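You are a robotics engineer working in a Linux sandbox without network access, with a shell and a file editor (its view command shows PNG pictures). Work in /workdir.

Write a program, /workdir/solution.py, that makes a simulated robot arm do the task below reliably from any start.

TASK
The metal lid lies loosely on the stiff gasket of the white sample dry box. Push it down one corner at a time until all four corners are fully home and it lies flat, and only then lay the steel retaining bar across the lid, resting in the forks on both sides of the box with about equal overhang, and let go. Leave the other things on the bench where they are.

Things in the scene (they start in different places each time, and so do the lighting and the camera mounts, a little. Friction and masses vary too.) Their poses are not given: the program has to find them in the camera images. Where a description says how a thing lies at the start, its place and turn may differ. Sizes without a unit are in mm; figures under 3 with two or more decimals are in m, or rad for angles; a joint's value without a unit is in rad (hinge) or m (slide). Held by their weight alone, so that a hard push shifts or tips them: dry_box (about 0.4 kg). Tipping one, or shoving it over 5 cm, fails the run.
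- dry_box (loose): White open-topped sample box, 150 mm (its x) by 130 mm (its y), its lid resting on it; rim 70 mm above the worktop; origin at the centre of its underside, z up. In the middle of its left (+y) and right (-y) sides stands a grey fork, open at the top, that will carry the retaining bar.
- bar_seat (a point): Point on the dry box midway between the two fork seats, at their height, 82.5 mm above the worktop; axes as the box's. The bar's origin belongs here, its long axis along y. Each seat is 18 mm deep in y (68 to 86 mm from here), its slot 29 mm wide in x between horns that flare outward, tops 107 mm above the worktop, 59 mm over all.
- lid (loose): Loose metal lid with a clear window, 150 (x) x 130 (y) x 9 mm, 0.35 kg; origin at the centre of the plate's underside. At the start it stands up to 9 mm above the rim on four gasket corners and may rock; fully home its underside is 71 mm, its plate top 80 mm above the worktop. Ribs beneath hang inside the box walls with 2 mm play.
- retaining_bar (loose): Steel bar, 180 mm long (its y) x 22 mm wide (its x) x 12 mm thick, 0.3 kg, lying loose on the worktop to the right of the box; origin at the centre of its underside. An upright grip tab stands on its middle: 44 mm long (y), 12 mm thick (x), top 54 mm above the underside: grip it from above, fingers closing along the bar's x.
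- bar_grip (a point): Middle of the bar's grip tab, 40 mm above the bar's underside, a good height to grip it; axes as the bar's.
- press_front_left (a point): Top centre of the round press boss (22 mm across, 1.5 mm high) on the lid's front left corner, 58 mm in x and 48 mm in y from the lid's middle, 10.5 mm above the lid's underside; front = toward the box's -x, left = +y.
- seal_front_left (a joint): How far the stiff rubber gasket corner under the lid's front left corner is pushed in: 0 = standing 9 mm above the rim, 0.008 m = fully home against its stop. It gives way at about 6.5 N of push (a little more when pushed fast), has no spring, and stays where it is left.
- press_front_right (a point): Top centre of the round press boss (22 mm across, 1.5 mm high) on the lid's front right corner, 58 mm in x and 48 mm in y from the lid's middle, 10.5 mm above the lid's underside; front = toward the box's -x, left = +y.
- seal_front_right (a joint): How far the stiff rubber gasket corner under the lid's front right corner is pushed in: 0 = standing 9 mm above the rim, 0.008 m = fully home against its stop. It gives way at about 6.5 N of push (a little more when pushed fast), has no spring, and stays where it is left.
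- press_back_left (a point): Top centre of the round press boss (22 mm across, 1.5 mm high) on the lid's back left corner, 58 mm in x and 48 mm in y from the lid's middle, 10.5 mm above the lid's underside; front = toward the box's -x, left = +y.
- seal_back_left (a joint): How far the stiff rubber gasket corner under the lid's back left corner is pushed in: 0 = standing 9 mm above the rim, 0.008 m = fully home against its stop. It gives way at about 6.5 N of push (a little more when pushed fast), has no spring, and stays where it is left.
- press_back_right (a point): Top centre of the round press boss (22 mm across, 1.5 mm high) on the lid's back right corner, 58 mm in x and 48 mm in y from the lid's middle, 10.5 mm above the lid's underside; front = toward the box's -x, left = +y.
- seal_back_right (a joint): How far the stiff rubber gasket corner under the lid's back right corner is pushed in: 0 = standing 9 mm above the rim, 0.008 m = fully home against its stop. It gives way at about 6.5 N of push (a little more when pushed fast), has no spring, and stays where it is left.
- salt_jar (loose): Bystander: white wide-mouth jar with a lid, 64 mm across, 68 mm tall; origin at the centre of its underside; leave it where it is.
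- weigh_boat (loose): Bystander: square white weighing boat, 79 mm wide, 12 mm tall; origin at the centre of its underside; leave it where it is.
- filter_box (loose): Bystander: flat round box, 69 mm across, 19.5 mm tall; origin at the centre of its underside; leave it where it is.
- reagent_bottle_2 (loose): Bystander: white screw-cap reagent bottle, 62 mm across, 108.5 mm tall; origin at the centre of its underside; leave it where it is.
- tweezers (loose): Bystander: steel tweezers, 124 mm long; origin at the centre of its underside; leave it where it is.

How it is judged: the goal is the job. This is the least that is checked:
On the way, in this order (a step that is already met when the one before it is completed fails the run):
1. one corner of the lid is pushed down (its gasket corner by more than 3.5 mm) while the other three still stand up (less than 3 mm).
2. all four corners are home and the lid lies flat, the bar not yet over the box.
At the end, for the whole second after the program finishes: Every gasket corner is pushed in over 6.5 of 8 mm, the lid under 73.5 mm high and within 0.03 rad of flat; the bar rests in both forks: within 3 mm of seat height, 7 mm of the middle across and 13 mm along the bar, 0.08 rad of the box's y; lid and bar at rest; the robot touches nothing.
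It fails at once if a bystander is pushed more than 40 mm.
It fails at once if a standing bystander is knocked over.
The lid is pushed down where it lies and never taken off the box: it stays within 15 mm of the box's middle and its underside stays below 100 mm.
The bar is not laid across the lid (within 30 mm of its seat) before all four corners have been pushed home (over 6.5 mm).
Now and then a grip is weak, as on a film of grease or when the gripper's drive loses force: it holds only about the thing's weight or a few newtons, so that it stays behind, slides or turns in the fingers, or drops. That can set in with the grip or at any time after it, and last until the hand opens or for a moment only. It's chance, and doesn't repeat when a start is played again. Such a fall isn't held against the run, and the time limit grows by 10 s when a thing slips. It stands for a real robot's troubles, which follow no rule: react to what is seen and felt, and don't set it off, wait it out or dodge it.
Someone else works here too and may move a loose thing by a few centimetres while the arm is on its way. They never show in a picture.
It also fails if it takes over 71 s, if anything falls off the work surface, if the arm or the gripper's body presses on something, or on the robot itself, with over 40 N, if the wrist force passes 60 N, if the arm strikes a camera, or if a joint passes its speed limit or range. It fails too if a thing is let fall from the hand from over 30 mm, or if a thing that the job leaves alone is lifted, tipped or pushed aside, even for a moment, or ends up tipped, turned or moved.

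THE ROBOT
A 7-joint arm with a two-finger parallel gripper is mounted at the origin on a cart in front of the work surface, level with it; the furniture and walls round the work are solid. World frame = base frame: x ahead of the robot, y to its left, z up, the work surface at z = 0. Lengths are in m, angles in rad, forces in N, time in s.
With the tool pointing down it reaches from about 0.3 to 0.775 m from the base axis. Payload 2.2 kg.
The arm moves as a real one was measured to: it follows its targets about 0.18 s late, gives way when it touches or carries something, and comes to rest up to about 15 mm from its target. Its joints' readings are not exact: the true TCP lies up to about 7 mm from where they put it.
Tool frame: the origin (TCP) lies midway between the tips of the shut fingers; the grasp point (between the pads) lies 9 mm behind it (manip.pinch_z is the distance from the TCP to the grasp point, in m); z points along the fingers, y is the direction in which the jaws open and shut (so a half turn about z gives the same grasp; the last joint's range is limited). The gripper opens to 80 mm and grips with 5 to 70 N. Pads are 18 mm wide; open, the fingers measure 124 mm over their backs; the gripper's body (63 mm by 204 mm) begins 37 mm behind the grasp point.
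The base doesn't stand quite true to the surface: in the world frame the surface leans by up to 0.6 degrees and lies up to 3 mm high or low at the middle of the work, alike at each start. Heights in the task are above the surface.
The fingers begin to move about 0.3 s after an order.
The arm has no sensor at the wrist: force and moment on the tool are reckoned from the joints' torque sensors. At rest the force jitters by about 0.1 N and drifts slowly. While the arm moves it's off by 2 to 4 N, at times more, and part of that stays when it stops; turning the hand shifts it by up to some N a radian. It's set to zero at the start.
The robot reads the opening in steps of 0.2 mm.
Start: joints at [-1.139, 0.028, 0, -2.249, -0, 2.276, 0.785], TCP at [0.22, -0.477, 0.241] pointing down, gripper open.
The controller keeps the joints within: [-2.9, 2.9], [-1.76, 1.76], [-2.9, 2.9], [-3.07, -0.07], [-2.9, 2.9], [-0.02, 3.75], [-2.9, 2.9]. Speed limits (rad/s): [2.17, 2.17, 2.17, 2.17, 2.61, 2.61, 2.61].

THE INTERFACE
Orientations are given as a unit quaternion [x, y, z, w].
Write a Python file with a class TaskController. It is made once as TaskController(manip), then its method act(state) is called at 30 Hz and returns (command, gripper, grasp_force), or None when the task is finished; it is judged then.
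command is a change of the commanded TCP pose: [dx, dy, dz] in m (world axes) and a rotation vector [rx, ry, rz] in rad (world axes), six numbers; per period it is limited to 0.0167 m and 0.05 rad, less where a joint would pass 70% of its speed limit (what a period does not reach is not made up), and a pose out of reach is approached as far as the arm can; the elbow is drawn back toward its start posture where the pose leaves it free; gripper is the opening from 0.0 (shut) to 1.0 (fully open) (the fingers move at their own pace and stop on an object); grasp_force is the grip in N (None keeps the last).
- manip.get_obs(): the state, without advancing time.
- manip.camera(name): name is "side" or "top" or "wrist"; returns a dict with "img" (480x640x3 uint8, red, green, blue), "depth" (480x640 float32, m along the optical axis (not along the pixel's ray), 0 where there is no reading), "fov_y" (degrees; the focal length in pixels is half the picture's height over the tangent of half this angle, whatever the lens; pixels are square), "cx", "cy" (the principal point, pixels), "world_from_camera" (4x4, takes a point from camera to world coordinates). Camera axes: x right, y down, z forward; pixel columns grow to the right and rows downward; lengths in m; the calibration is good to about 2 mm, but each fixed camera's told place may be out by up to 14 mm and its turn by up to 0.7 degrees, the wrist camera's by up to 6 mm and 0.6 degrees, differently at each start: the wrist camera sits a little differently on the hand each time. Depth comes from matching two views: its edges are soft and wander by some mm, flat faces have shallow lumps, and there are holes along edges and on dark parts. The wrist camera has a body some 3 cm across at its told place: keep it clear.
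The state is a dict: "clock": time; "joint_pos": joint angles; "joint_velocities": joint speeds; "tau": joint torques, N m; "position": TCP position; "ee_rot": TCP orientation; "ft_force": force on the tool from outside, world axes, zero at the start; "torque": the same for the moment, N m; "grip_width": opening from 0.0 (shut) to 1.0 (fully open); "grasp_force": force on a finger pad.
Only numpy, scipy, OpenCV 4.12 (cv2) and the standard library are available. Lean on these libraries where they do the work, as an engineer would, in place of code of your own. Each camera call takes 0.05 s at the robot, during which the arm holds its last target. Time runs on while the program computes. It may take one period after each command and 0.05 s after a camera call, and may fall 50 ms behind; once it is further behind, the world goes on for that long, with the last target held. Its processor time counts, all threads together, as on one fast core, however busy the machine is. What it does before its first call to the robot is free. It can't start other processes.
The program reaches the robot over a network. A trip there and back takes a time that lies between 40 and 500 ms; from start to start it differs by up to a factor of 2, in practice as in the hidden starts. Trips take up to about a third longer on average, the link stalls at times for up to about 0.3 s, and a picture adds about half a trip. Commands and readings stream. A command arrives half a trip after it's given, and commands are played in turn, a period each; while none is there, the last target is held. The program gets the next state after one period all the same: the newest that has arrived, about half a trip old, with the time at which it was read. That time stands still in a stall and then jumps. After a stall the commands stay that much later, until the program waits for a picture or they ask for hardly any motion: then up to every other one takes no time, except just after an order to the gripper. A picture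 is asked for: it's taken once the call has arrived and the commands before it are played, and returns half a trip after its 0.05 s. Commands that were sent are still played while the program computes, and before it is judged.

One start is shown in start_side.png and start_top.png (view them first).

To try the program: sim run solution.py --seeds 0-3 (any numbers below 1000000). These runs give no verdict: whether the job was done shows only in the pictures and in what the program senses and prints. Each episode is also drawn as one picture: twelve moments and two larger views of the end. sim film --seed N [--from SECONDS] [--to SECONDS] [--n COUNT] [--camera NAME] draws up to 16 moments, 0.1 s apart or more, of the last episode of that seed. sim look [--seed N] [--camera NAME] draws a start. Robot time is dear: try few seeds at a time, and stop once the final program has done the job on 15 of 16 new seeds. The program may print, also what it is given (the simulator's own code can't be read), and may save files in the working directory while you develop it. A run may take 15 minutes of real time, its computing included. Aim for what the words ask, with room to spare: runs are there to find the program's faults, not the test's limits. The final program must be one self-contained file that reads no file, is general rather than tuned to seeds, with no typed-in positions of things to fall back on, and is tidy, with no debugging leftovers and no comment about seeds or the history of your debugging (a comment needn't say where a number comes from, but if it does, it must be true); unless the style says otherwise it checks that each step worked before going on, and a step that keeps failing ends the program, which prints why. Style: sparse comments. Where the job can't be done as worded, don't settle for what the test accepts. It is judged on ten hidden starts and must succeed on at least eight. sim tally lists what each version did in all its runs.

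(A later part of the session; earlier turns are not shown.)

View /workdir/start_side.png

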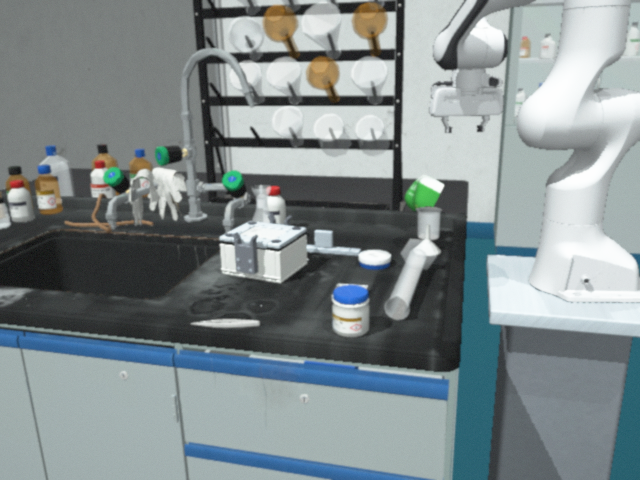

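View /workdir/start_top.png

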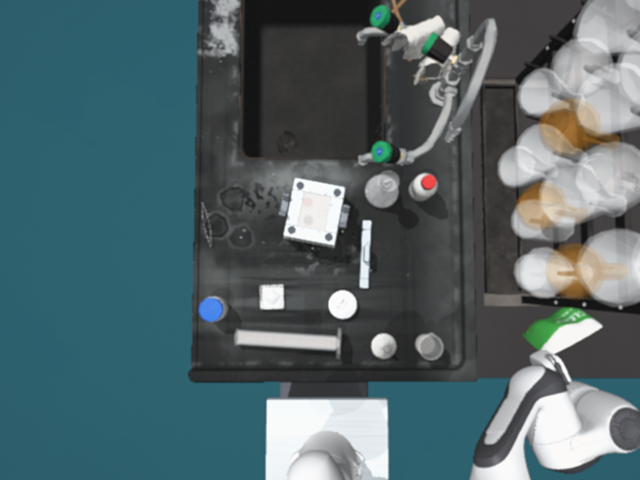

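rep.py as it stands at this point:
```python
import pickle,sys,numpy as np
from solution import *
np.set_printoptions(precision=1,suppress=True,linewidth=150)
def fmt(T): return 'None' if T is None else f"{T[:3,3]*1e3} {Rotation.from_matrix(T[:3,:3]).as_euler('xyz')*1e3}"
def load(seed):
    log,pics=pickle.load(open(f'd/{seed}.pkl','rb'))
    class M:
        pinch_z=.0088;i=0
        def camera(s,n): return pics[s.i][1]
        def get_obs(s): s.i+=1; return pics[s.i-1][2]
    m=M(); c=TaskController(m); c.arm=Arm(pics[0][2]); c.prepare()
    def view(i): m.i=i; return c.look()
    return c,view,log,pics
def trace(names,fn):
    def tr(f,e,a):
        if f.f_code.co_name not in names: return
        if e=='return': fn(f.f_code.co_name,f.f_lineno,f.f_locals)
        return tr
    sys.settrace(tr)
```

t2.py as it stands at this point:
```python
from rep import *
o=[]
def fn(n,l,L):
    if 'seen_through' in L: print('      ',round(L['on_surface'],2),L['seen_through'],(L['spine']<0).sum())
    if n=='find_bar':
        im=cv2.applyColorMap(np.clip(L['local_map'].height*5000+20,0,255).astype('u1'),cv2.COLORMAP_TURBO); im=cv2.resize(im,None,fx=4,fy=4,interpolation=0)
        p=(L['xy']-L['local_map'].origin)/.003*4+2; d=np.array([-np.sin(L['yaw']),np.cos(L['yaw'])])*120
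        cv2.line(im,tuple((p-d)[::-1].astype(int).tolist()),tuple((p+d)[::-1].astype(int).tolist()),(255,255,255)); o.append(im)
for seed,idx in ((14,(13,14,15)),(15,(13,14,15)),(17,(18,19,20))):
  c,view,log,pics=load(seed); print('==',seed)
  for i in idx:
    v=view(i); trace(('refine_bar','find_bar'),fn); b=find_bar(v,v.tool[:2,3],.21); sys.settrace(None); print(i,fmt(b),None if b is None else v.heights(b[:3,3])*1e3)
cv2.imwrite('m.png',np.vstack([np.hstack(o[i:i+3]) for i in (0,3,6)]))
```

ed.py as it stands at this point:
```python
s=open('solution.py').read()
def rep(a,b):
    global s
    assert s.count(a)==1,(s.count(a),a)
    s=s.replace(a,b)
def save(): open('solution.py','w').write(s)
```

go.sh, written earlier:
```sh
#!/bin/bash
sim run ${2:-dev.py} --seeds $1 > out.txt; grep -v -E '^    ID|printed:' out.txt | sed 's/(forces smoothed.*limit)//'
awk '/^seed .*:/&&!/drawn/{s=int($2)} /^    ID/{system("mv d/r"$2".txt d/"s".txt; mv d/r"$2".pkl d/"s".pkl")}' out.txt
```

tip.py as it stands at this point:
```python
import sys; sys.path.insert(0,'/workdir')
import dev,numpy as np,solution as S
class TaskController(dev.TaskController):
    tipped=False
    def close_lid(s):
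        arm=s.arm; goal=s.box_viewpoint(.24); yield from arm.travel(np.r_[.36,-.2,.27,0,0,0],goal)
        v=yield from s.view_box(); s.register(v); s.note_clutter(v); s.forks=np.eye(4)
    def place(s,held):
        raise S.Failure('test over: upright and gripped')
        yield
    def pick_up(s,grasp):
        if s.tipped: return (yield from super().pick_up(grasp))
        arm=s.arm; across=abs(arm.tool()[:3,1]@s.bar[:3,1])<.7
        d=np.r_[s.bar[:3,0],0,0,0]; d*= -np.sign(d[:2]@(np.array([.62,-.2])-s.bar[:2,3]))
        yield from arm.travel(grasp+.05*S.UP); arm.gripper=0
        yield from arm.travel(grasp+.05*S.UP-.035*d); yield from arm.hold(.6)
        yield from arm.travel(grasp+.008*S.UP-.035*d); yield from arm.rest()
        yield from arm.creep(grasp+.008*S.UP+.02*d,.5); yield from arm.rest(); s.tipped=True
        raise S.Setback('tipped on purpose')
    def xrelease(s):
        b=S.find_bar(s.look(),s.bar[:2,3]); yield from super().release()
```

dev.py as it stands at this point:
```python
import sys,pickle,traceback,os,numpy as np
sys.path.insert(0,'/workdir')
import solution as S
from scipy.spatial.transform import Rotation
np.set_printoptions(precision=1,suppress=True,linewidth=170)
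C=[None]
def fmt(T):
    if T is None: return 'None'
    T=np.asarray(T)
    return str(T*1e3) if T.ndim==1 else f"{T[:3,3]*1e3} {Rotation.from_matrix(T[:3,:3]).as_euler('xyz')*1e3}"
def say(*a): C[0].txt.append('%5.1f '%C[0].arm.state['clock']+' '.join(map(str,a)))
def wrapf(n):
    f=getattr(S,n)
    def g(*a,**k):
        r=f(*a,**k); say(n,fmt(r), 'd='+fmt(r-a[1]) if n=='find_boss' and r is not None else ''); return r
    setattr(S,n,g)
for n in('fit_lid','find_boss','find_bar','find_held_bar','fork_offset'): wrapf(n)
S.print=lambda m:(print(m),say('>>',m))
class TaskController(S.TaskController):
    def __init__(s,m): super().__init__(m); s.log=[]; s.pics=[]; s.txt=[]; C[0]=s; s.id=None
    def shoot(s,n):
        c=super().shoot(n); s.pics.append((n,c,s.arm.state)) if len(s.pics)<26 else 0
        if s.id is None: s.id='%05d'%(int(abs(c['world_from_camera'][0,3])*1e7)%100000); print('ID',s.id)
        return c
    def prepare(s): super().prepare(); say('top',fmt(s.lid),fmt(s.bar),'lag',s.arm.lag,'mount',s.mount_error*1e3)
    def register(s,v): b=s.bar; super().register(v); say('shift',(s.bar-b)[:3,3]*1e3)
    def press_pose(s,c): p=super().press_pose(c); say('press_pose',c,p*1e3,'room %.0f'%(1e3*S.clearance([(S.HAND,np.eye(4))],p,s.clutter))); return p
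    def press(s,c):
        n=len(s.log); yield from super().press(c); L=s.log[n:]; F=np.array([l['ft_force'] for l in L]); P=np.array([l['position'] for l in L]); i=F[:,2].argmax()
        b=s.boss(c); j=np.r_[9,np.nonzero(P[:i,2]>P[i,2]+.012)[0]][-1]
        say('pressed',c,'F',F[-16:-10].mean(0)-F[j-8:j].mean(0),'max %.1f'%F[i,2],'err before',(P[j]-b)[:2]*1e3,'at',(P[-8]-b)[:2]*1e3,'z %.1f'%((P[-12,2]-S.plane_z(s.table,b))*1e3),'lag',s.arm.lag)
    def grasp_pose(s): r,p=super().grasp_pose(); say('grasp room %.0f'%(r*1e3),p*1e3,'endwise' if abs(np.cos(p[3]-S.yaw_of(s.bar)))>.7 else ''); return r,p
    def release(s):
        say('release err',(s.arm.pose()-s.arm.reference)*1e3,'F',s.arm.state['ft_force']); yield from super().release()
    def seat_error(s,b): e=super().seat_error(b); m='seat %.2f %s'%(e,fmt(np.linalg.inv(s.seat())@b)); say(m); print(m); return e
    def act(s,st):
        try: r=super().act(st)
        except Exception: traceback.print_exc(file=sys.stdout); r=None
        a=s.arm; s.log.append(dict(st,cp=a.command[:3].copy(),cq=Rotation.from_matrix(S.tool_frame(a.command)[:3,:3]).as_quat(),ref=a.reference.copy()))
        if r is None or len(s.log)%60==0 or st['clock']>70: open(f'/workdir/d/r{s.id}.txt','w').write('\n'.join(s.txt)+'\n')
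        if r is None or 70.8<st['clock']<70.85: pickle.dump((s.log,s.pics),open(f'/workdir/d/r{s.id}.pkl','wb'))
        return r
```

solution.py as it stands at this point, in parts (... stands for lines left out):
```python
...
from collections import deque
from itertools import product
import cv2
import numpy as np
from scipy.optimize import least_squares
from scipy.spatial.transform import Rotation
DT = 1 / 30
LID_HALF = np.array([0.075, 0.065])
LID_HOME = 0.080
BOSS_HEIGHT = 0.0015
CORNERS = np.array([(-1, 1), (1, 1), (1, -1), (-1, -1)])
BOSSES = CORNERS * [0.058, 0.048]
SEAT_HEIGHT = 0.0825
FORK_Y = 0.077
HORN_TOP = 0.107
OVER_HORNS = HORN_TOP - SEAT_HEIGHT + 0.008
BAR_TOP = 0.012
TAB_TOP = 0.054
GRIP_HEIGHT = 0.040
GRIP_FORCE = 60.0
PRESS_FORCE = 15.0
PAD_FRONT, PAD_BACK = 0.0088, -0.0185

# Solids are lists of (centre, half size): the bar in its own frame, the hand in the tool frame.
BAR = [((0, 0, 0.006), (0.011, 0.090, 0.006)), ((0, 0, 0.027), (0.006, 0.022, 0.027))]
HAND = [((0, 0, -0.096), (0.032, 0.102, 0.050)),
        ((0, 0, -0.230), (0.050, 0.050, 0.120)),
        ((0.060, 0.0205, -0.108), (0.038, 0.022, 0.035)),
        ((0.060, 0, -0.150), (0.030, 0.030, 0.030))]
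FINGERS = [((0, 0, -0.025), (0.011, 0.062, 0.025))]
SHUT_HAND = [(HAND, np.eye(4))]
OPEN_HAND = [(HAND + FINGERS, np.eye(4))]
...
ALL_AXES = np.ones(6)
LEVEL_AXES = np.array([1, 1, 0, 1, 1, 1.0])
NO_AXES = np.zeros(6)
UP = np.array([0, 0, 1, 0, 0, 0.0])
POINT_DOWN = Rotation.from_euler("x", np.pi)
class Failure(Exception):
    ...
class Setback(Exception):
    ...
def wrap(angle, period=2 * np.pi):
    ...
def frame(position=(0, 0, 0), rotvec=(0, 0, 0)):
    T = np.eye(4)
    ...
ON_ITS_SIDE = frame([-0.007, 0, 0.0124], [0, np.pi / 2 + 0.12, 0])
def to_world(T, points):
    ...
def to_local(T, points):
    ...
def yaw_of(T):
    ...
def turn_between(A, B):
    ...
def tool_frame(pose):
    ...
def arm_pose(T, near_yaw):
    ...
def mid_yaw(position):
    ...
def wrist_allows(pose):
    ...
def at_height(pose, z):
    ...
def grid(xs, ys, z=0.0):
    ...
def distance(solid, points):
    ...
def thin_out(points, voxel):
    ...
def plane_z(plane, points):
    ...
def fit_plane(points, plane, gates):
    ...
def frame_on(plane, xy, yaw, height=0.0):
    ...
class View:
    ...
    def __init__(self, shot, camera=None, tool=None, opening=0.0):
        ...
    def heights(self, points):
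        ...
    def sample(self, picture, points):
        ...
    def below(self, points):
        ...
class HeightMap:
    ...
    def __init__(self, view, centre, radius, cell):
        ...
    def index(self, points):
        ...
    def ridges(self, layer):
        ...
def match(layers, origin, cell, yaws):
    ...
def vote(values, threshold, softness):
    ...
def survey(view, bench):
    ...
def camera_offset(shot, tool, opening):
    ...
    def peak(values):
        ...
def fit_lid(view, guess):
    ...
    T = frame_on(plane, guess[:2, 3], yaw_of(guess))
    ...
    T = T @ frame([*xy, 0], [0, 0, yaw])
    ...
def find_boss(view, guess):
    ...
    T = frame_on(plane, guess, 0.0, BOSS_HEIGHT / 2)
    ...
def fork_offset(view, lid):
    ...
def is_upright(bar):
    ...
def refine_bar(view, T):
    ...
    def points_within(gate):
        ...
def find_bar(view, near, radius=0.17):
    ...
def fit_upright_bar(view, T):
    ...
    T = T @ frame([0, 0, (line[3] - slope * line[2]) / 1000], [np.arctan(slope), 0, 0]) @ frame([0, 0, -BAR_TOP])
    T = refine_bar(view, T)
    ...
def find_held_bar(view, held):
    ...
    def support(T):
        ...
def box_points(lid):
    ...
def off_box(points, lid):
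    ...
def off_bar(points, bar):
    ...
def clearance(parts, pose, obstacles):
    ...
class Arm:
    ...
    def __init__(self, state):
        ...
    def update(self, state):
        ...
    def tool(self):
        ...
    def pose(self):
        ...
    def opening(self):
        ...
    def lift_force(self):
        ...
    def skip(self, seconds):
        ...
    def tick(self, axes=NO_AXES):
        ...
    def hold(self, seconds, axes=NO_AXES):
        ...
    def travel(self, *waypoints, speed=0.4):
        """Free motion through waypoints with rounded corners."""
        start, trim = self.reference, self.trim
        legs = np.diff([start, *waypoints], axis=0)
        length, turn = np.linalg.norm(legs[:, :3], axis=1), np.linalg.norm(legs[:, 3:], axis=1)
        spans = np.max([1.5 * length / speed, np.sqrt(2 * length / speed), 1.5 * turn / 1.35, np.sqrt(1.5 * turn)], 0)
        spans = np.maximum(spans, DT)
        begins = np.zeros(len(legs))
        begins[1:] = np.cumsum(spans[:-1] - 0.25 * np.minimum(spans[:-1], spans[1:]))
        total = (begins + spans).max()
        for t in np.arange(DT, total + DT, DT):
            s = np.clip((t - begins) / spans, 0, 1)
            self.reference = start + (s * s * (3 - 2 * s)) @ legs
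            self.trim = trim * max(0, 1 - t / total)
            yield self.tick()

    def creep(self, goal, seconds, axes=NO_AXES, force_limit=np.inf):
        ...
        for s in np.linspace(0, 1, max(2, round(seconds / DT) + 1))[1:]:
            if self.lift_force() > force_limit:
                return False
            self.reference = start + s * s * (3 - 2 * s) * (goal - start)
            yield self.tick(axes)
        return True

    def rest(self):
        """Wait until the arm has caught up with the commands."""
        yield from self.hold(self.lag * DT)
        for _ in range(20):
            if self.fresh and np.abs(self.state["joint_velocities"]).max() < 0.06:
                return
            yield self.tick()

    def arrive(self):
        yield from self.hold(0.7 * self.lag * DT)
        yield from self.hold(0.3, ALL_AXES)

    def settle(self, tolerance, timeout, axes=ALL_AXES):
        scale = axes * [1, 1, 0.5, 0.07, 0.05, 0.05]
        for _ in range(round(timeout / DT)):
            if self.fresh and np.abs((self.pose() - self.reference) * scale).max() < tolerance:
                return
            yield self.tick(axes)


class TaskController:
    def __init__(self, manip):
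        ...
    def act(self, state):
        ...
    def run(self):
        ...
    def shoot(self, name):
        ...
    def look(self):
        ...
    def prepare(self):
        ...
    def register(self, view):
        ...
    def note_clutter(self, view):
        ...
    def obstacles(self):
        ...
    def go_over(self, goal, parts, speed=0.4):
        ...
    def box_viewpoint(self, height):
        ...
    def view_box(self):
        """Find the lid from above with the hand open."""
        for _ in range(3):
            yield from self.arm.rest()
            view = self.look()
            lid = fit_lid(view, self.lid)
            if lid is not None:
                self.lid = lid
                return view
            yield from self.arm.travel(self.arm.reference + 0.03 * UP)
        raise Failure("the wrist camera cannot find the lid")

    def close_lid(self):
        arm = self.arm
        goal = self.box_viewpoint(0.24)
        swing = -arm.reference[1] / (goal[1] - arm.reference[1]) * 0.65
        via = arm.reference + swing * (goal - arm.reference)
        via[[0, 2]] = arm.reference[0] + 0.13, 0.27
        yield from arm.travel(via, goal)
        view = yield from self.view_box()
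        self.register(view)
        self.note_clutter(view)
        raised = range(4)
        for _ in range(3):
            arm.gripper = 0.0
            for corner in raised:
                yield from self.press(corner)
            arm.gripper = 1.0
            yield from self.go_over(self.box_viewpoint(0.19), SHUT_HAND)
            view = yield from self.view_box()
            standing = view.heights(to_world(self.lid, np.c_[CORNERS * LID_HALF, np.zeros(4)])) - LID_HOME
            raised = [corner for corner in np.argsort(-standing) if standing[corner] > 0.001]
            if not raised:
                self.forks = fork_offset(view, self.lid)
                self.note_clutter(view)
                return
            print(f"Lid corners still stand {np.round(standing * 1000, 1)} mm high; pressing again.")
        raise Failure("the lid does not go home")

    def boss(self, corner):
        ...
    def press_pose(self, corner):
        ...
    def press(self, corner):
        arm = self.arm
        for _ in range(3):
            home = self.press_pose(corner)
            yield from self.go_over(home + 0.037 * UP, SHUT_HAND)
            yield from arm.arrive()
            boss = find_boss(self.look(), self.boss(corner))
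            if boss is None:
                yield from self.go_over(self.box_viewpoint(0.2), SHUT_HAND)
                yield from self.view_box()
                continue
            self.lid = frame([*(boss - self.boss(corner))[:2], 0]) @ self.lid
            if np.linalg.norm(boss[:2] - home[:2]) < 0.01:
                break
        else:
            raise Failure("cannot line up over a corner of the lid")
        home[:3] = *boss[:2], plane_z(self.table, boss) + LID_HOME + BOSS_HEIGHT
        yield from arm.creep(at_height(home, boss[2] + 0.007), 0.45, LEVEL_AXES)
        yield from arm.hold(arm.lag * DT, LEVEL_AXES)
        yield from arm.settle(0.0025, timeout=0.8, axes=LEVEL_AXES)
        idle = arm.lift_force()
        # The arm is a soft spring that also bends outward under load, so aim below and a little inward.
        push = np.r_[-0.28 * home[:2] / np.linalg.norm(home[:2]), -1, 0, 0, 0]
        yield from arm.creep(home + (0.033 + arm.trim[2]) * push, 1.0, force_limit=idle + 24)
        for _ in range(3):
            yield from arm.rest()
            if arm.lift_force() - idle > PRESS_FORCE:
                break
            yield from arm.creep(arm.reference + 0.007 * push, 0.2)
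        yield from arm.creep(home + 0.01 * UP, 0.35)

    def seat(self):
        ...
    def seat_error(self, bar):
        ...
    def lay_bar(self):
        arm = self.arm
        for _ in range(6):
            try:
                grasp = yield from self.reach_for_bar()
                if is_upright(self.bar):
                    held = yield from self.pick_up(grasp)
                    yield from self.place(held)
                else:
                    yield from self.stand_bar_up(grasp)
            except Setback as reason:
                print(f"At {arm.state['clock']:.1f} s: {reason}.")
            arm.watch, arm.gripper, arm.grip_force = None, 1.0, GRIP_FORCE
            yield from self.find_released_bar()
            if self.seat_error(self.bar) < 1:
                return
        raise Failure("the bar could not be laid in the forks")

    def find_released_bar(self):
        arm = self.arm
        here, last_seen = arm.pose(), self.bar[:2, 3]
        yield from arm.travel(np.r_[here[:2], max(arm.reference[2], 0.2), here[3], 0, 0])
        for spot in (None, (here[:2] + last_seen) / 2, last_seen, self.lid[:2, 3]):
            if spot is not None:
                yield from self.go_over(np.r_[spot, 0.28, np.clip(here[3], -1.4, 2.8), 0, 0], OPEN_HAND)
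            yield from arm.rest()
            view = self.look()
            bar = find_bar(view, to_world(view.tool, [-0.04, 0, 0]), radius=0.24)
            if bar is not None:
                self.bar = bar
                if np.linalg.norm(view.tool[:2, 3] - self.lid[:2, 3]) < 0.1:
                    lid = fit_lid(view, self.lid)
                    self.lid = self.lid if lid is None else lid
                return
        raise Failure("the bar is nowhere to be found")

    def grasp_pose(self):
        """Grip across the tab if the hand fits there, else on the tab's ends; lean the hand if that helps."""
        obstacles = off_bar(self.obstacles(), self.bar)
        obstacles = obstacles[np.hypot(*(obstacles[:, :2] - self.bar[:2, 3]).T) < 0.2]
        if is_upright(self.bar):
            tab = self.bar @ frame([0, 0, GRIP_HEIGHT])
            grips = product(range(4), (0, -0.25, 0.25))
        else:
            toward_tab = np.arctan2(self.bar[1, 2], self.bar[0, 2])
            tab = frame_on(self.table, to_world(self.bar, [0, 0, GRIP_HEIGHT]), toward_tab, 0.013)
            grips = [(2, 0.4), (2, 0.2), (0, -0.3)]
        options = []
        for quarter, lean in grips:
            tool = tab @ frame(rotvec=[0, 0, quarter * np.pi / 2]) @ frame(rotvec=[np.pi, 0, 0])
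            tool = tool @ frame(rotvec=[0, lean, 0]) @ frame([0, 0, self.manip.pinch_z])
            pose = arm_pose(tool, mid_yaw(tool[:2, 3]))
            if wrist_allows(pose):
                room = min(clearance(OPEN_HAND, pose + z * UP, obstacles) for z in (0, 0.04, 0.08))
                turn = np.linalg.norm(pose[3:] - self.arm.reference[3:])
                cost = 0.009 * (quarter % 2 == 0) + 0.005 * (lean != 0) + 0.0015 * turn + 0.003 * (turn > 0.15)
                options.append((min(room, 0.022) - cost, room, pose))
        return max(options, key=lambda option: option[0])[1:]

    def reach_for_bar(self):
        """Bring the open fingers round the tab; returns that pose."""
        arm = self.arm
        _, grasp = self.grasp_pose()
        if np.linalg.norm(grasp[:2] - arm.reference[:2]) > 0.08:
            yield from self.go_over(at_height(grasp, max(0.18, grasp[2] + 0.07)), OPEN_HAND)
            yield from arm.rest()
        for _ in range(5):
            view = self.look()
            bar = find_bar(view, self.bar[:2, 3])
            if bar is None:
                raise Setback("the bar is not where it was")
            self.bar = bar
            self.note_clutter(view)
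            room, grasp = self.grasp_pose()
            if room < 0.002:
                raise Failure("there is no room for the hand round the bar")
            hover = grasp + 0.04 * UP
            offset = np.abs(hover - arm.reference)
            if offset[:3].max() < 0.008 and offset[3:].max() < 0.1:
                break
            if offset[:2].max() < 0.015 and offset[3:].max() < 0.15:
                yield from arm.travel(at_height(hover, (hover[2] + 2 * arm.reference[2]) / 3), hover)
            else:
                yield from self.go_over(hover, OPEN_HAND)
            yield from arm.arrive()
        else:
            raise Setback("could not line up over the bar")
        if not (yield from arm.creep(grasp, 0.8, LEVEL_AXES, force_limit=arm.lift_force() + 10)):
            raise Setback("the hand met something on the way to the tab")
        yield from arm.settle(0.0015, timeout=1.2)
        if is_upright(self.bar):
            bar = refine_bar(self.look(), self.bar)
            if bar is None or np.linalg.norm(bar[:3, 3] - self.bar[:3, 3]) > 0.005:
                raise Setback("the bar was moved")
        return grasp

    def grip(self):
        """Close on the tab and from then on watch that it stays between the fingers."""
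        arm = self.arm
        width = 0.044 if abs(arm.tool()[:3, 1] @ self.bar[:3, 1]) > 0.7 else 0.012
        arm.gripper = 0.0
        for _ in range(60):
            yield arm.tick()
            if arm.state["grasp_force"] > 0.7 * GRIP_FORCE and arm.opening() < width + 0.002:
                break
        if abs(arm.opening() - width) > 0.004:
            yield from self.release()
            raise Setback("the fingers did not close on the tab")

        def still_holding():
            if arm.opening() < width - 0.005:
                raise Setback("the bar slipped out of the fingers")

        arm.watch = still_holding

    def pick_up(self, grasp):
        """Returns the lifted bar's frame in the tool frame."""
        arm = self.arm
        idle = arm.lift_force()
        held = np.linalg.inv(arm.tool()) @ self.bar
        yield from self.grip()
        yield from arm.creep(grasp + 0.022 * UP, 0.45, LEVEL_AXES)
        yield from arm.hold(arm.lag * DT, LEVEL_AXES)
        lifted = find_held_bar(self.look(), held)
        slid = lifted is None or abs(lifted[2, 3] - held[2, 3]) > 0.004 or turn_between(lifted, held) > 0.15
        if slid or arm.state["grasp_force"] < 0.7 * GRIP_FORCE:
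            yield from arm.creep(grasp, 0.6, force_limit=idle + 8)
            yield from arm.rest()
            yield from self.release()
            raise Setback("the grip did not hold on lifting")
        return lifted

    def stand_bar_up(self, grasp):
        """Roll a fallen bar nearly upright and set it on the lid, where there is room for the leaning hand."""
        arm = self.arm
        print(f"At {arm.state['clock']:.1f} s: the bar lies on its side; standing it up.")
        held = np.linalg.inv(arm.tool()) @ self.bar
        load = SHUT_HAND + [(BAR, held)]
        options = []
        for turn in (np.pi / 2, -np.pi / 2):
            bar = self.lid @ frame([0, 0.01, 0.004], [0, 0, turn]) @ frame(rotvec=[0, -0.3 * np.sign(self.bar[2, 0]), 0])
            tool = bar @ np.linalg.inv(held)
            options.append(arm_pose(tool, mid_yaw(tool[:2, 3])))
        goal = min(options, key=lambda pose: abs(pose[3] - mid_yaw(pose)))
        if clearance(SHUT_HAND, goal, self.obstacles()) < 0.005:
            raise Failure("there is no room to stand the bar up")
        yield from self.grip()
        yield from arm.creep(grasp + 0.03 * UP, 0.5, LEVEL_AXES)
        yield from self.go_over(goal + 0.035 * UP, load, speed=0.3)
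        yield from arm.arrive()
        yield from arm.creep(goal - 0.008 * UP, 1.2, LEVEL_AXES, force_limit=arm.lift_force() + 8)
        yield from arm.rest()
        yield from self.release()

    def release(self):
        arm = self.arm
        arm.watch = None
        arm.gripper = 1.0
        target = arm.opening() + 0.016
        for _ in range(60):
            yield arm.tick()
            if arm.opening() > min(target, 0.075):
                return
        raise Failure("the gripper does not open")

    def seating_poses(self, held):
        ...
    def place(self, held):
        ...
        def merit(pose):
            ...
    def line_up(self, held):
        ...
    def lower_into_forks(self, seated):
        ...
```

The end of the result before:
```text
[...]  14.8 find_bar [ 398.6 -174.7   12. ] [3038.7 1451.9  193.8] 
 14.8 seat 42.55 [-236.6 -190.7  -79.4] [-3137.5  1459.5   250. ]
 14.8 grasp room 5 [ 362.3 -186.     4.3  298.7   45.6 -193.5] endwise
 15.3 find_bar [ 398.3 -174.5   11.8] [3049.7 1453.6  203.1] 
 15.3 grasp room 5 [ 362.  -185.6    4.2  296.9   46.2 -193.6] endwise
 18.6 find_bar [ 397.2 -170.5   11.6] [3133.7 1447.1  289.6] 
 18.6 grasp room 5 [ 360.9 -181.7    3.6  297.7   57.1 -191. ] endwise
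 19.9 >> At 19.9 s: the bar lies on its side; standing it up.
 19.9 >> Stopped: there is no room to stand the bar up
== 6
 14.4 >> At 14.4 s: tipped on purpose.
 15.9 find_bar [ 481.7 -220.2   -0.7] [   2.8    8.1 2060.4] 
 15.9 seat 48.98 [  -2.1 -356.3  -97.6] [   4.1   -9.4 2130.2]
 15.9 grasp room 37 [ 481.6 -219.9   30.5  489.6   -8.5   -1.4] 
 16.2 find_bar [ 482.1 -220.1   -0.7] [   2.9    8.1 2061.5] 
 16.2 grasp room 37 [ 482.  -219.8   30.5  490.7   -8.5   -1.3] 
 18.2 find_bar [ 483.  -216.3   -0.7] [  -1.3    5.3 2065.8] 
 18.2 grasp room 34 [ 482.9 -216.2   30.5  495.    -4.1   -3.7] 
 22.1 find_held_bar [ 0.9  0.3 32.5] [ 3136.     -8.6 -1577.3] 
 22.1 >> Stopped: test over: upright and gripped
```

```bash
cd /workdir; cat > t2.py <<'E'
from rep import *
c,view,log,pics=load(8); v=view(2); c.lid=fit_lid(v,c.lid); c.register(v); c.note_clutter(v)
v=view(len(pics)-1); c.bar=find_bar(v,v.tool[:2,3]); print(fmt(c.bar)); 
c.arm.reference=log[-1]['ref']; T=tool_frame(log[-1]['ref']); held=np.linalg.inv(T)@c.bar
for turn in (np.pi/2,-np.pi/2):
    bar = c.lid @ frame([0, 0.01, 0.004], [0, 0, turn]) @ frame(rotvec=[0, -0.3 * np.sign(c.bar[2, 0]), 0])
    tool=bar@np.linalg.inv(held); p=arm_pose(tool,mid_yaw(tool[:2,3])); print(p*1e3, np.abs(tool_frame(p)-tool).max())
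    O=c.obstacles()
    for part in HAND:
        d=distance([part],to_local(tool,O)); print('  ',round(d.min()*1e3),to_local(c.lid,O[d.argmin()])*1e3)
E
python3 t2.py
```

```text
[ 447.8 -170.4   12. ] [-3112.   1444.   -395.2]
[  541.5   123.8   129.4 -1387.2  1163.1   186.9] 1.1657341758564144e-15
   14 [ 30. -68.  27.]
   13 [-30. -86.  27.]
   -21 [-20. -86.  27.]
   22 [-30. -86.  27.]
[  546.3    95.5   129.7  1723.6 -1181.5  -212.1] 1.1102230246251565e-15
   7 [-30.  68.  27.]
   31 [30. 86. 27.]
   -6 [30. 86. 27.]
   41 [30. 86. 27.]
```

```bash
cd /workdir; python3 - <<'E'
import ed
from ed import *
def between(a,b,new):
    i=ed.s.index(a); j=ed.s.index(b,i); ed.s=ed.s[:i]+new+ed.s[j:]
rep("grips = [(2, 0.4), (2, 0.2), (0, -0.3)]","grips = [(2, 0.55), (2, 0.35), (0, -0.45)]")
rep("toward_tab, 0.013)","toward_tab, 0.014)")
between("        options = []\n        for turn in (np.pi / 2","        yield from self.grip()\n        yield from arm.creep(grasp + 0.03",'''        tipped = frame(rotvec=[0, -0.4 * np.sign(self.bar[2, 0]), 0])
        tools = [self.lid @ frame([0, side * 0.03, 0.0045], [0, 0, turn]) @ tipped @ np.linalg.inv(held)
                 for side in (-1, 0, 1) for turn in (np.pi / 2, -np.pi / 2)]
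        poses = [arm_pose(tool, mid_yaw(tool[:2, 3])) for tool in tools]
        rooms = [(clearance(SHUT_HAND, pose, self.obstacles()), pose) for pose in poses]
        room, goal = max(rooms, key=lambda option: min(option[0], 0.01) - 0.005 * abs(option[1][3] - np.pi / 2))
        if room < 0.003:
            raise Failure("there is no room to stand the bar up")
''')
save()
E
./go.sh 8,3,2 tip.py 2>&1 | head -40; for i in 8 3 2; do echo == $i; tail -n +9 d/$i.txt; done
```

```text
seed 8: stopped at 55.38 s: the force at the wrist passed 60 N (55.38 s, 3.54 s of it while the program computed)
  peaks : {'wrist_N': 64.82, 'joint_speed': 0.71}; upsets: ['retaining_bar was moved 16 mm at 6.8 s']
    At 14.1 s: tipped on purpose.
    seat 40.39 [-144.7 -256.5  -80.4] [3092.3 1463.5 -647.7]
    At 23.0 s: the bar lies on its side; standing it up.
    At 25.6 s: the fingers did not close on the tab.
    seat 40.00 [-145.7 -252.8  -79.7] [3106.9 1470.5 -635.3]
    At 32.9 s: the bar lies on its side; standing it up.
    At 35.4 s: the fingers did not close on the tab.
    seat 39.96 [-143.8 -254.8  -79.6] [3106.4 1463.9 -638.2]
    At 42.7 s: the bar lies on its side; standing it up.
    At 45.4 s: the fingers did not close on the tab.
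    seat 40.15 [-145.6 -248.8  -80.2] [-3127.6  1472.2  -584.1]
    At 51.1 s: the hand met something on the way to the tab.
    seat 40.43 [-145.2 -257.3  -80.5] [-3093.7  1469.8  -471.5]
seed 3: ran (16.79 s, 1.13 s of it while the program computed)
  peaks : {'wrist_N': 2.34, 'joint_speed': 0.37}; upsets: ['retaining_bar was moved 25 mm at 1.5 s']
    At 13.4 s: tipped on purpose.
    seat 42.56 [-236.4 -190.4  -79.6] [-3137.9  1464.    252.4]
    Stopped: there is no room for the hand round the bar
seed 2: ran (17.32 s, 1.05 s of it while the program computed)
  peaks : {'wrist_N': 2.46, 'joint_speed': 0.32}; upsets: ['retaining_bar was moved 19 mm at 6.2 s']
    At 13.9 s: tipped on purpose.
    seat 39.98 [ -44.  -209.8  -79.1] [3049.5 1447.9 -914.7]
    Stopped: there is no room for the hand round the bar
seed 2 drawn, picture: /workdir/pics/film_44_2.png
seed 3 drawn, picture: /workdir/pics/film_44_3.png
seed 8 drawn, picture: /workdir/pics/film_44_8.png
3 run
mv: cannot stat 'd/r36305.pkl': No such file or directory
== 8
 14.1 >> At 14.1 s: tipped on purpose.
 15.6 find_bar [ 449.3 -178.3   11.8] [3120.1 1438.5 -450.1] 
 15.6 seat 40.39 [-144.7 -256.5  -80.4] [3092.3 1463.5 -647.7]
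 15.6 grasp room 6 [ 416.  -163.2    4.9 -427.2 -157.5 -329.4] endwise
 15.9 find_bar [ 449.3 -177.9   11.6] [3106.9 1440.  -462.8] 
 15.9 grasp room 6 [ 416.  -162.8    4.9 -426.6 -157.4 -329.4] endwise
 19.5 find_bar [ 446.2 -168.7   11.4] [-3076.5  1450.9  -361.3] 
 19.5 grasp room 8 [ 412.8 -153.5    5.  -428.3 -138.7 -325. ] endwise
 20.8 find_bar [ 447.  -169.6   11.8] [-3093.5  1449.6  -378.6] 
 20.8 grasp room 8 [ 413.7 -154.4    5.3 -428.4 -141.  -326.9] endwise
 23.0 >> At 23.0 s: the bar lies on its side; standing it up.
 25.0 release err [ 0.8  0.4 84.7 -4.7  3.4 -0.5] F [3.4 0.6 2.2]
 25.6 >> At 25.6 s: the fingers did not close on the tab.
 27.9 find_bar [ 447.6 -174.8   12.4] [3133.8 1445.5 -438.6] 
 27.9 seat 40.00 [-145.7 -252.8  -79.7] [3106.9 1470.5 -635.3]
 27.9 grasp room 7 [ 414.3 -159.5    5.8 -430.4 -152.  -325.7] endwise
 28.3 find_bar [ 447.9 -174.1   12.4] [3128.2 1446.3 -442.2] 
 28.3 grasp room 7 [ 414.6 -158.9    5.8 -428.2 -151.4 -325.9] endwise
 30.7 find_bar [ 448.3 -169.1   12.2] [-3083.2  1443.1  -365.6] 
 30.7 grasp room 8 [ 415.  -154.     5.5 -425.7 -141.  -328.1] endwise
 32.9 >> At 32.9 s: the bar lies on its side; standing it up.
 34.8 release err [ -2.6   3.  111.3 -23.6 -19.4  -4.1] F [3.5 1.8 0.7]
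 35.4 >> At 35.4 s: the fingers did not close on the tab.
 37.7 find_bar [ 449.8 -176.5   12.5] [3132.4 1438.8 -442.3] 
 37.7 seat 39.96 [-143.8 -254.8  -79.6] [3106.4 1463.9 -638.2]
 37.7 grasp room 7 [ 416.6 -161.2    5.7 -432.9 -153.4 -330.3] endwise
 38.0 find_bar [ 449.5 -176.6   12.6] [3131.3 1438.5 -446.9] 
 38.0 grasp room 7 [ 416.4 -161.1    5.7 -436.5 -154.3 -329.6] endwise
 40.5 find_bar [ 444.1 -169.2   10.1] [-3045.8  1448.1  -334.6] 
 40.5 grasp room 7 [ 410.8 -153.8    3.6 -432.8 -137.9 -322. ] endwise
 42.7 >> At 42.7 s: the bar lies on its side; standing it up.
 44.7 release err [  2.    2.4  77.4  -3.9 -33.7 -88.7] F [4.3 1.2 1.9]
 45.4 >> At 45.4 s: the fingers did not close on the tab.
 47.7 find_bar [ 447.1 -170.8   11.9] [-3110.8  1447.   -397.4] 
 47.7 seat 40.15 [-145.6 -248.8  -80.2] [-3127.6  1472.2  -584.1]
 47.7 grasp room 8 [ 413.8 -155.6    5.3 -429.5 -143.1 -327. ] endwise
 48.0 find_bar [ 447.1 -170.8   11.8] [-3092.4  1446.2  -375.1] 
 48.0 grasp room 8 [ 413.8 -155.7    5.3 -425.7 -141.6 -327.3] endwise
 50.4 find_bar [ 449.3 -171.     9.7] [-3068.4  1447.6  -322.4] 
 50.4 grasp room 7 [ 415.4 -156.8    3.3 -397.9 -125.1 -324.7] endwise
 51.1 >> At 51.1 s: the hand met something on the way to the tab.
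 53.4 find_bar [ 448.9 -179.1   11.7] [-3099.8  1444.6  -307.5] 
 53.4 seat 40.43 [-145.2 -257.3  -80.5] [-3093.7  1469.8  -471.5]
 53.4 grasp room 3 [ 414.5 -166.5    4.9 -350.4 -119.2 -338. ] endwise
 53.7 find_bar [ 449.2 -178.6   11.6] [-3117.5  1444.4  -324.4] 
 53.7 grasp room 3 [ 414.8 -166.1    5.  -349.3 -118.9 -338.2] endwise
== 3
 13.4 >> At 13.4 s: tipped on purpose.
 14.8 find_bar [ 398.5 -174.5   11.9] [3031.7 1456.7  188.6] 
 14.8 seat 42.56 [-236.4 -190.4  -79.6] [-3137.9  1464.    252.4]
 14.8 grasp room -4 [ 363.5 -185.4    5.6  301.5   91.  -336.6] endwise
 15.3 find_bar [ 398.2 -174.2   11.7] [3056.2 1458.2  209.7] 
 15.3 grasp room -5 [ 363.  -185.     5.6  297.9   90.1 -337.1] endwise
 15.3 >> Stopped: there is no room for the hand round the bar
== 2
 13.9 >> At 13.9 s: tipped on purpose.
 15.4 find_bar [ 466.3 -198.4   11.7] [-3133.2  1430.7 -1063.5] 
 15.4 seat 39.98 [ -44.  -209.8  -79.1] [3049.5 1447.9 -914.7]
 15.4 grasp room -9 [  448.9  -166.4     4.5 -1072.4  -320.5  -177.2] endwise
 15.8 find_bar [ 466.3 -198.1   11.5] [-3123.6  1432.5 -1061.1] 
 15.8 grasp room -10 [  449.1  -165.9     4.5 -1079.7  -321.5  -174.8] endwise
 15.8 >> Stopped: there is no room for the hand round the bar
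```

```bash
cd /workdir; python3 - <<'E'
import ed
from ed import *
def between(a,b,new):
    i=ed.s.index(a); j=ed.s.index(b,i); ed.s=ed.s[:i]+new+ed.s[j:]
rep("PRESS_FORCE =","SWIVEL_FORCE = 5.0\nPRESS_FORCE =")
rep("""            toward_tab = np.arctan2(self.bar[1, 2], self.bar[0, 2])
            tab = frame_on(self.table, to_world(self.bar, [0, 0, GRIP_HEIGHT]), toward_tab, 0.014)
            grips = [(2, 0.55), (2, 0.35), (0, -0.45)]
""","""            tab = self.fallen_tab()
            grips = [(0, 0), (2, 0)]
""")
rep("    def grasp_pose(self):",'''    def fallen_tab(self):
        """Where to grip a bar that lies on its side, x pointing toward the tip of its tab."""
        toward_tip = np.arctan2(self.bar[1, 2], self.bar[0, 2])
        return frame_on(self.table, to_world(self.bar, [0, 0, GRIP_HEIGHT + 0.003]), toward_tip, 0.012)

    def grasp_pose(self):''')
rep("    def grip(self):","    def grip(self, force):")
rep("""        arm.gripper = 0.0
        for _ in range(60):""","""        arm.gripper, arm.grip_force = 0.0, force
        for _ in range(60):""")
rep("> 0.7 * GRIP_FORCE and","> 0.7 * force and")
between("    def stand_bar_up","    def release",'''    def swing_up(self, grasp):
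        """Lift a fallen bar in a light grip so that it swings down under the fingers, then grip it firmly."""
        arm = self.arm
        print(f"At {arm.state['clock']:.1f} s: the bar lies on its side; swinging it upright.")
        tab = self.fallen_tab()
        yield from self.grip(SWIVEL_FORCE)
        back = np.r_[-tab[:3, 0], 0, 0, 0]
        for angle in np.linspace(0, np.pi / 2, 40):
            arm.reference = grasp + 0.03 * (1 - np.cos(angle)) * back + 0.04 * np.sin(angle) * UP
            yield arm.tick()
        yield from arm.creep(arm.reference + 0.02 * UP, 0.4)
        yield from arm.rest()
        arm.grip_force = GRIP_FORCE
        yield from arm.hold(0.3)
        view = self.look()
        tab[:3, 3] = to_world(view.tool, [0, 0, -self.manip.pinch_z])
        hanging = tab @ frame(rotvec=[0, 0.35, 0]) @ frame([0, 0, -GRIP_HEIGHT - 0.003])
        held = find_held_bar(view, np.linalg.inv(view.tool) @ hanging)
        if held is None or (view.tool @ held)[2, 2] < np.cos(0.65):
            yield from self.put_back(grasp + 0.03 * UP)
            raise Setback("the bar did not swing upright")
        return held

    def put_back(self, pose):
        yield from self.arm.creep(pose, 0.7, force_limit=self.arm.lift_force() + 10)
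        yield from self.arm.rest()
        yield from self.release()

''')
rep("""        idle = arm.lift_force()
        held = np.linalg.inv(arm.tool()) @ self.bar
        yield from self.grip()
""","""        held = np.linalg.inv(arm.tool()) @ self.bar
        yield from self.grip(GRIP_FORCE)
""")
rep("""            yield from arm.creep(grasp, 0.6, force_limit=idle + 8)
            yield from arm.rest()
            yield from self.release()
""","""            yield from self.put_back(grasp)
""")
rep("""                if is_upright(self.bar):
                    held = yield from self.pick_up(grasp)
                    yield from self.place(held)
                else:
                    yield from self.stand_bar_up(grasp)
""","""                lift = self.pick_up if is_upright(self.bar) else self.swing_up
                held = yield from lift(grasp)
                yield from self.place(held)
""")
rep("""        legs = np.diff([start, *waypoints], axis=0)
        length, turn = np.linalg.norm(legs[:, :3], axis=1), np.linalg.norm(legs[:, 3:], axis=1)
""","""        legs = np.diff([start, *waypoints], axis=0)
        last_joint = np.abs(np.diff([pose[3] - mid_yaw(pose) for pose in (start, *waypoints)]))
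        length = np.linalg.norm(legs[:, :3], axis=1)
        turn = np.max([np.linalg.norm(legs[:, 3:], axis=1), last_joint, 2 * np.linalg.norm(legs[:, 4:], axis=1)], 0)
""")
between("    def arrive","    def settle",'''    def catch_up(self):
        """Wait for the end of a free motion, and make up any part of it that the robot dropped."""
        for _ in range(3):
            yield from self.hold(0.7 * self.lag * DT)
            waited = 0
            for _ in range(120):
                if (np.abs(self.pose() - self.command) < np.repeat([0.018, 0.07], 3)).all():
                    return
                waited += self.fresh and np.abs(self.state["joint_velocities"]).max() < 0.06
                if waited > 20:
                    break
                yield self.tick()
            goal = self.reference
            self.reference = self.command = self.pose()
            self.trim = np.zeros(6)
            self.skip(1.5)
            yield from self.travel(goal, speed=0.12)
        raise Failure("the arm does not reach the pose it is sent to")

    def arrive(self):
        yield from self.catch_up()
        yield from self.hold(0.3, ALL_AXES)

    def stop_to_look(self):
        yield from self.catch_up()
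        yield from self.rest(0.1)

''')
rep('''    def rest(self):
        """Wait until the arm has caught up with the commands."""
        yield from self.hold(self.lag * DT)
''','''    def rest(self, at_least=None):
        """Wait until the arm has stopped."""
        yield from self.hold(at_least or self.lag * DT)
''')
rep("""            yield from self.arm.rest()
            view = self.look()
            lid = fit_lid""","""            yield from self.arm.stop_to_look()
            view = self.look()
            lid = fit_lid""")
rep("""            yield from arm.rest()
            view = self.look()
            bar = find_bar(view, to_world""","""            yield from arm.stop_to_look()
            view = self.look()
            bar = find_bar(view, to_world""")
rep("""OPEN_HAND)
            yield from arm.rest()
""","""OPEN_HAND)
            yield from arm.stop_to_look()
""")
save()
s=open('tip.py').read()
s=s.replace("""    def place(s,held):
        raise S.Failure('test over: upright and gripped')
        yield
""","")
s=s.replace("""        v=yield from s.view_box(); s.register(v); s.note_clutter(v); s.forks=np.eye(4)""","""        yield from super().close_lid()""").replace("""        arm=s.arm; goal=s.box_viewpoint(.24); yield from arm.travel(np.r_[.36,-.2,.27,0,0,0],goal)
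""","")
s=s.replace("    def pick_up(","    def press(s,c):\n        if c==0 or c==2 or 1: yield from super().press(c)\n    def pick_up(")
open('tip.py','w').write(s)
E
./go.sh 8,3,2 tip.py 2>&1 | head -40; for i in 8 3 2; do echo == $i; tail -n +21 d/$i.txt; done
```

```text
seed 8: ran (56.7 s, 1.72 s of it while the program computed)
  peaks : {'wrist_N': 26.71, 'joint_speed': 0.5}; upsets: ['retaining_bar was moved 16 mm at 27.3 s']
    At 35.0 s: tipped on purpose.
    seat 36.41 [-145.  -258.5  -72. ] [3043.3 1461.4 -699.8]
    At 41.9 s: the bar lies on its side; swinging it upright.
    seat 0.37 [-1.6 -1.4 -0.1] [ 1.7  0.4 -7.4]
    Done at 55.1 s: the lid is home and the bar rests in both forks.
seed 3: ran (64.32 s, 2.25 s of it while the program computed)
  peaks : {'wrist_N': 24.2, 'joint_speed': 0.47}; upsets: ['retaining_bar was moved 25 mm at 1.8 s']
    At 34.0 s: tipped on purpose.
    seat 43.08 [-240.  -190.4  -72. ] [-3133.5  1458.7   251. ]
    At 41.0 s: the bar lies on its side; swinging it upright.
    At 45.8 s: the bar did not swing upright.
    seat 46.71 [-263.3 -199.4  -84.3] [  6.6   4.9 222.3]
    seat 0.35 [ 0.8 -0.6 -0.2] [  2.   -0.  -16.8]
    Done at 62.7 s: the lid is home and the bar rests in both forks.
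seed 2: ran (39.78 s, 1.14 s of it while the program computed)
  peaks : {'wrist_N': 27.24, 'joint_speed': 0.35}; upsets: ['retaining_bar was moved 19 mm at 20.1 s']
    At 36.2 s: tipped on purpose.
    seat 36.11 [ -46.  -211.9  -71.4] [3054.7 1447.1 -918.6]
    Stopped: there is no room for the hand round the bar
seed 2 drawn, picture: /workdir/pics/film_47_2.png
seed 3 drawn, picture: /workdir/pics/film_47_3.png
seed 8 drawn, picture: /workdir/pics/film_47_8.png
3 run
== 8
 29.9 find_bar [ 466.6 -182.4   -0.5] [   2.7   15.  2717.4] 
 29.9 grasp room 50 [ 466.2 -182.1   30.7 1146.6   -8.6  -12.6] 
 35.0 >> At 35.0 s: tipped on purpose.
 36.4 find_bar [ 449.4 -178.7   11.7] [3097.  1441.4 -472.5] 
 36.4 seat 36.41 [-145.  -258.5  -72. ] [3043.3 1461.4 -699.8]
 36.4 grasp room 16 [ 410.7 -161.1    2.3 2714.   -12.2  -10.9] endwise
 36.8 find_bar [ 449.5 -178.5   11.8] [3083.1 1443.6 -486.8] 
 36.8 grasp room 16 [ 410.8 -160.9    2.3 2713.8  -12.5  -10.7] endwise
 40.2 find_bar [ 448.6 -171.5   11.9] [-3129.1  1447.1  -414.7] 
 40.2 grasp room 17 [ 409.9 -153.8    2.6 2714.3    0.7  -13.1] endwise
 41.9 >> At 41.9 s: the bar lies on its side; swinging it upright.
 45.4 find_held_bar [ 0.  -0.  41.5] [3137.3 -157.8    4.4] 
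 48.4 fit_lid [545.9 100.9  81.5] [ -4.2 -15.4 178.3] 
 48.4 find_held_bar [-0.2  1.5 41.7] [3139.  -161.7    5.8] 
 49.5 fit_lid [545.7 100.8  81.4] [ -3.9 -18.3 173.4] 
 49.5 find_held_bar [-0.1  0.2 41.4] [3138.7 -161.     5. ] 
 53.0 release err [-2.4 -0.3  8.9 -0.3  0.5 -4.8] F [ 1.  12.8  0.9]
 55.1 find_bar [543.1  99.3  84.2] [ -1.  -16.1 167.3] 
 55.1 fit_lid [545.6 101.1  81.8] [ -2.9 -16.5 176.9] 
 55.1 seat 0.37 [-1.6 -1.4 -0.1] [ 1.7  0.4 -7.4]
 55.1 >> Done at 55.1 s: the lid is home and the bar rests in both forks.
== 3
 29.0 find_bar [ 420.1 -163.4   -0.6] [ -9.2  -1.9 297.8] 
 29.0 grasp room 22 [ 419.9 -163.1   30.6 1868.6   -8.3   -4.6] 
 34.0 >> At 34.0 s: tipped on purpose.
 35.4 find_bar [ 398.7 -174.2   12.1] [3054.6 1452.5  213.3] 
 35.4 seat 43.08 [-240.  -190.4  -72. ] [-3133.5  1458.7   251. ]
 35.4 grasp room 17 [ 357.9 -187.     3.1  300.9  -12.7   -2.2] endwise
 35.8 find_bar [ 398.6 -175.2   12. ] [3054.5 1450.4  206.6] 
 35.8 grasp room 16 [ 357.8 -187.7    3.2  294.3  -12.8   -2.2] endwise
 39.2 find_bar [ 398.4 -168.5   11.6] [-3138.7  1442.4   299.8] 
 39.2 grasp room 18 [ 357.7 -180.9    2.3  296.9    2.7   -5.4] endwise
 41.0 >> At 41.0 s: the bar lies on its side; swinging it upright.
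 44.3 find_held_bar None 
 45.2 release err [ 19.7   0.8   8.5 -14.7 -14.1  -5.7] F [-1.5  1.6 11.2]
 45.8 >> At 45.8 s: the bar did not swing upright.
 47.3 find_bar [ 376.  -184.6   -0.3] [ -4.4  -1.2 279.1] 
 47.3 seat 46.71 [-263.3 -199.4  -84.3] [  6.6   4.9 222.3]
 47.3 grasp room 34 [ 375.9 -184.5   30.9  279.1   -3.9   -2.4] endwise
 47.5 find_bar [ 376.3 -184.6   -0.3] [ -4.7  -1.3 280.8] 
 47.5 grasp room 33 [ 376.2 -184.5   30.9  280.8   -4.1   -2.5] endwise
 49.4 find_bar [ 376.5 -180.5   -0.7] [ -0.5  -4.8 282.2] 
 49.4 grasp room 34 [ 376.3 -180.6   30.5  282.2    0.9   -4.8] endwise
 52.9 find_held_bar [ 0.  -0.7 32.7] [-3137.7     1.8     1. ] 
 56.0 fit_lid [626.5  30.3  81.7] [ -1.9 -12.8  56.1] 
 56.0 find_held_bar [-0.1  0.  32.6] [-3137.7    -1.5     2.8] 
 57.1 fit_lid [626.4  30.5  81.7] [ -0.7 -12.3  54.7] 
 57.1 find_held_bar [-0.   1.  32.7] [-3136.8    -1.8     0.5] 
 60.8 release err [ 0.5  0.7  9.  -9.2 -0.4 -2.8] F [-2.8 -1.1 -3.6]
 62.7 find_bar [628.3  28.9  84.1] [ -0.7 -13.4  37.5] 
 62.7 fit_lid [626.9  29.4  81.8] [ -3.  -13.3  57.7] 
 62.7 seat 0.35 [ 0.8 -0.6 -0.2] [  2.   -0.  -16.8]
 62.7 >> Done at 62.7 s: the lid is home and the bar rests in both forks.
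== 2
 30.4 find_bar [ 476.2 -212.4   -0.8] [  -4.7   13.8 2069.9] 
 30.4 grasp room 36 [ 475.9 -212.1   30.4  499.1   -9.8  -10.7] 
 36.2 >> At 36.2 s: tipped on purpose.
 37.8 find_bar [ 466.2 -198.8   11.6] [-3129.5  1434.6 -1061.5] 
 37.8 seat 36.11 [ -46.  -211.9  -71.4] [3054.7 1447.1 -918.6]
 37.8 grasp room 1 [ 446.  -161.5    1.9 2067.9  -13.1   -9.5] endwise
 38.2 find_bar [ 466.  -198.5   11.6] [-3140.5  1434.1 -1078.1] 
 38.2 grasp room 1 [ 446.  -161.     1.9 2062.4  -13.    -9.8] endwise
 38.2 >> Stopped: there is no room for the hand round the bar
```

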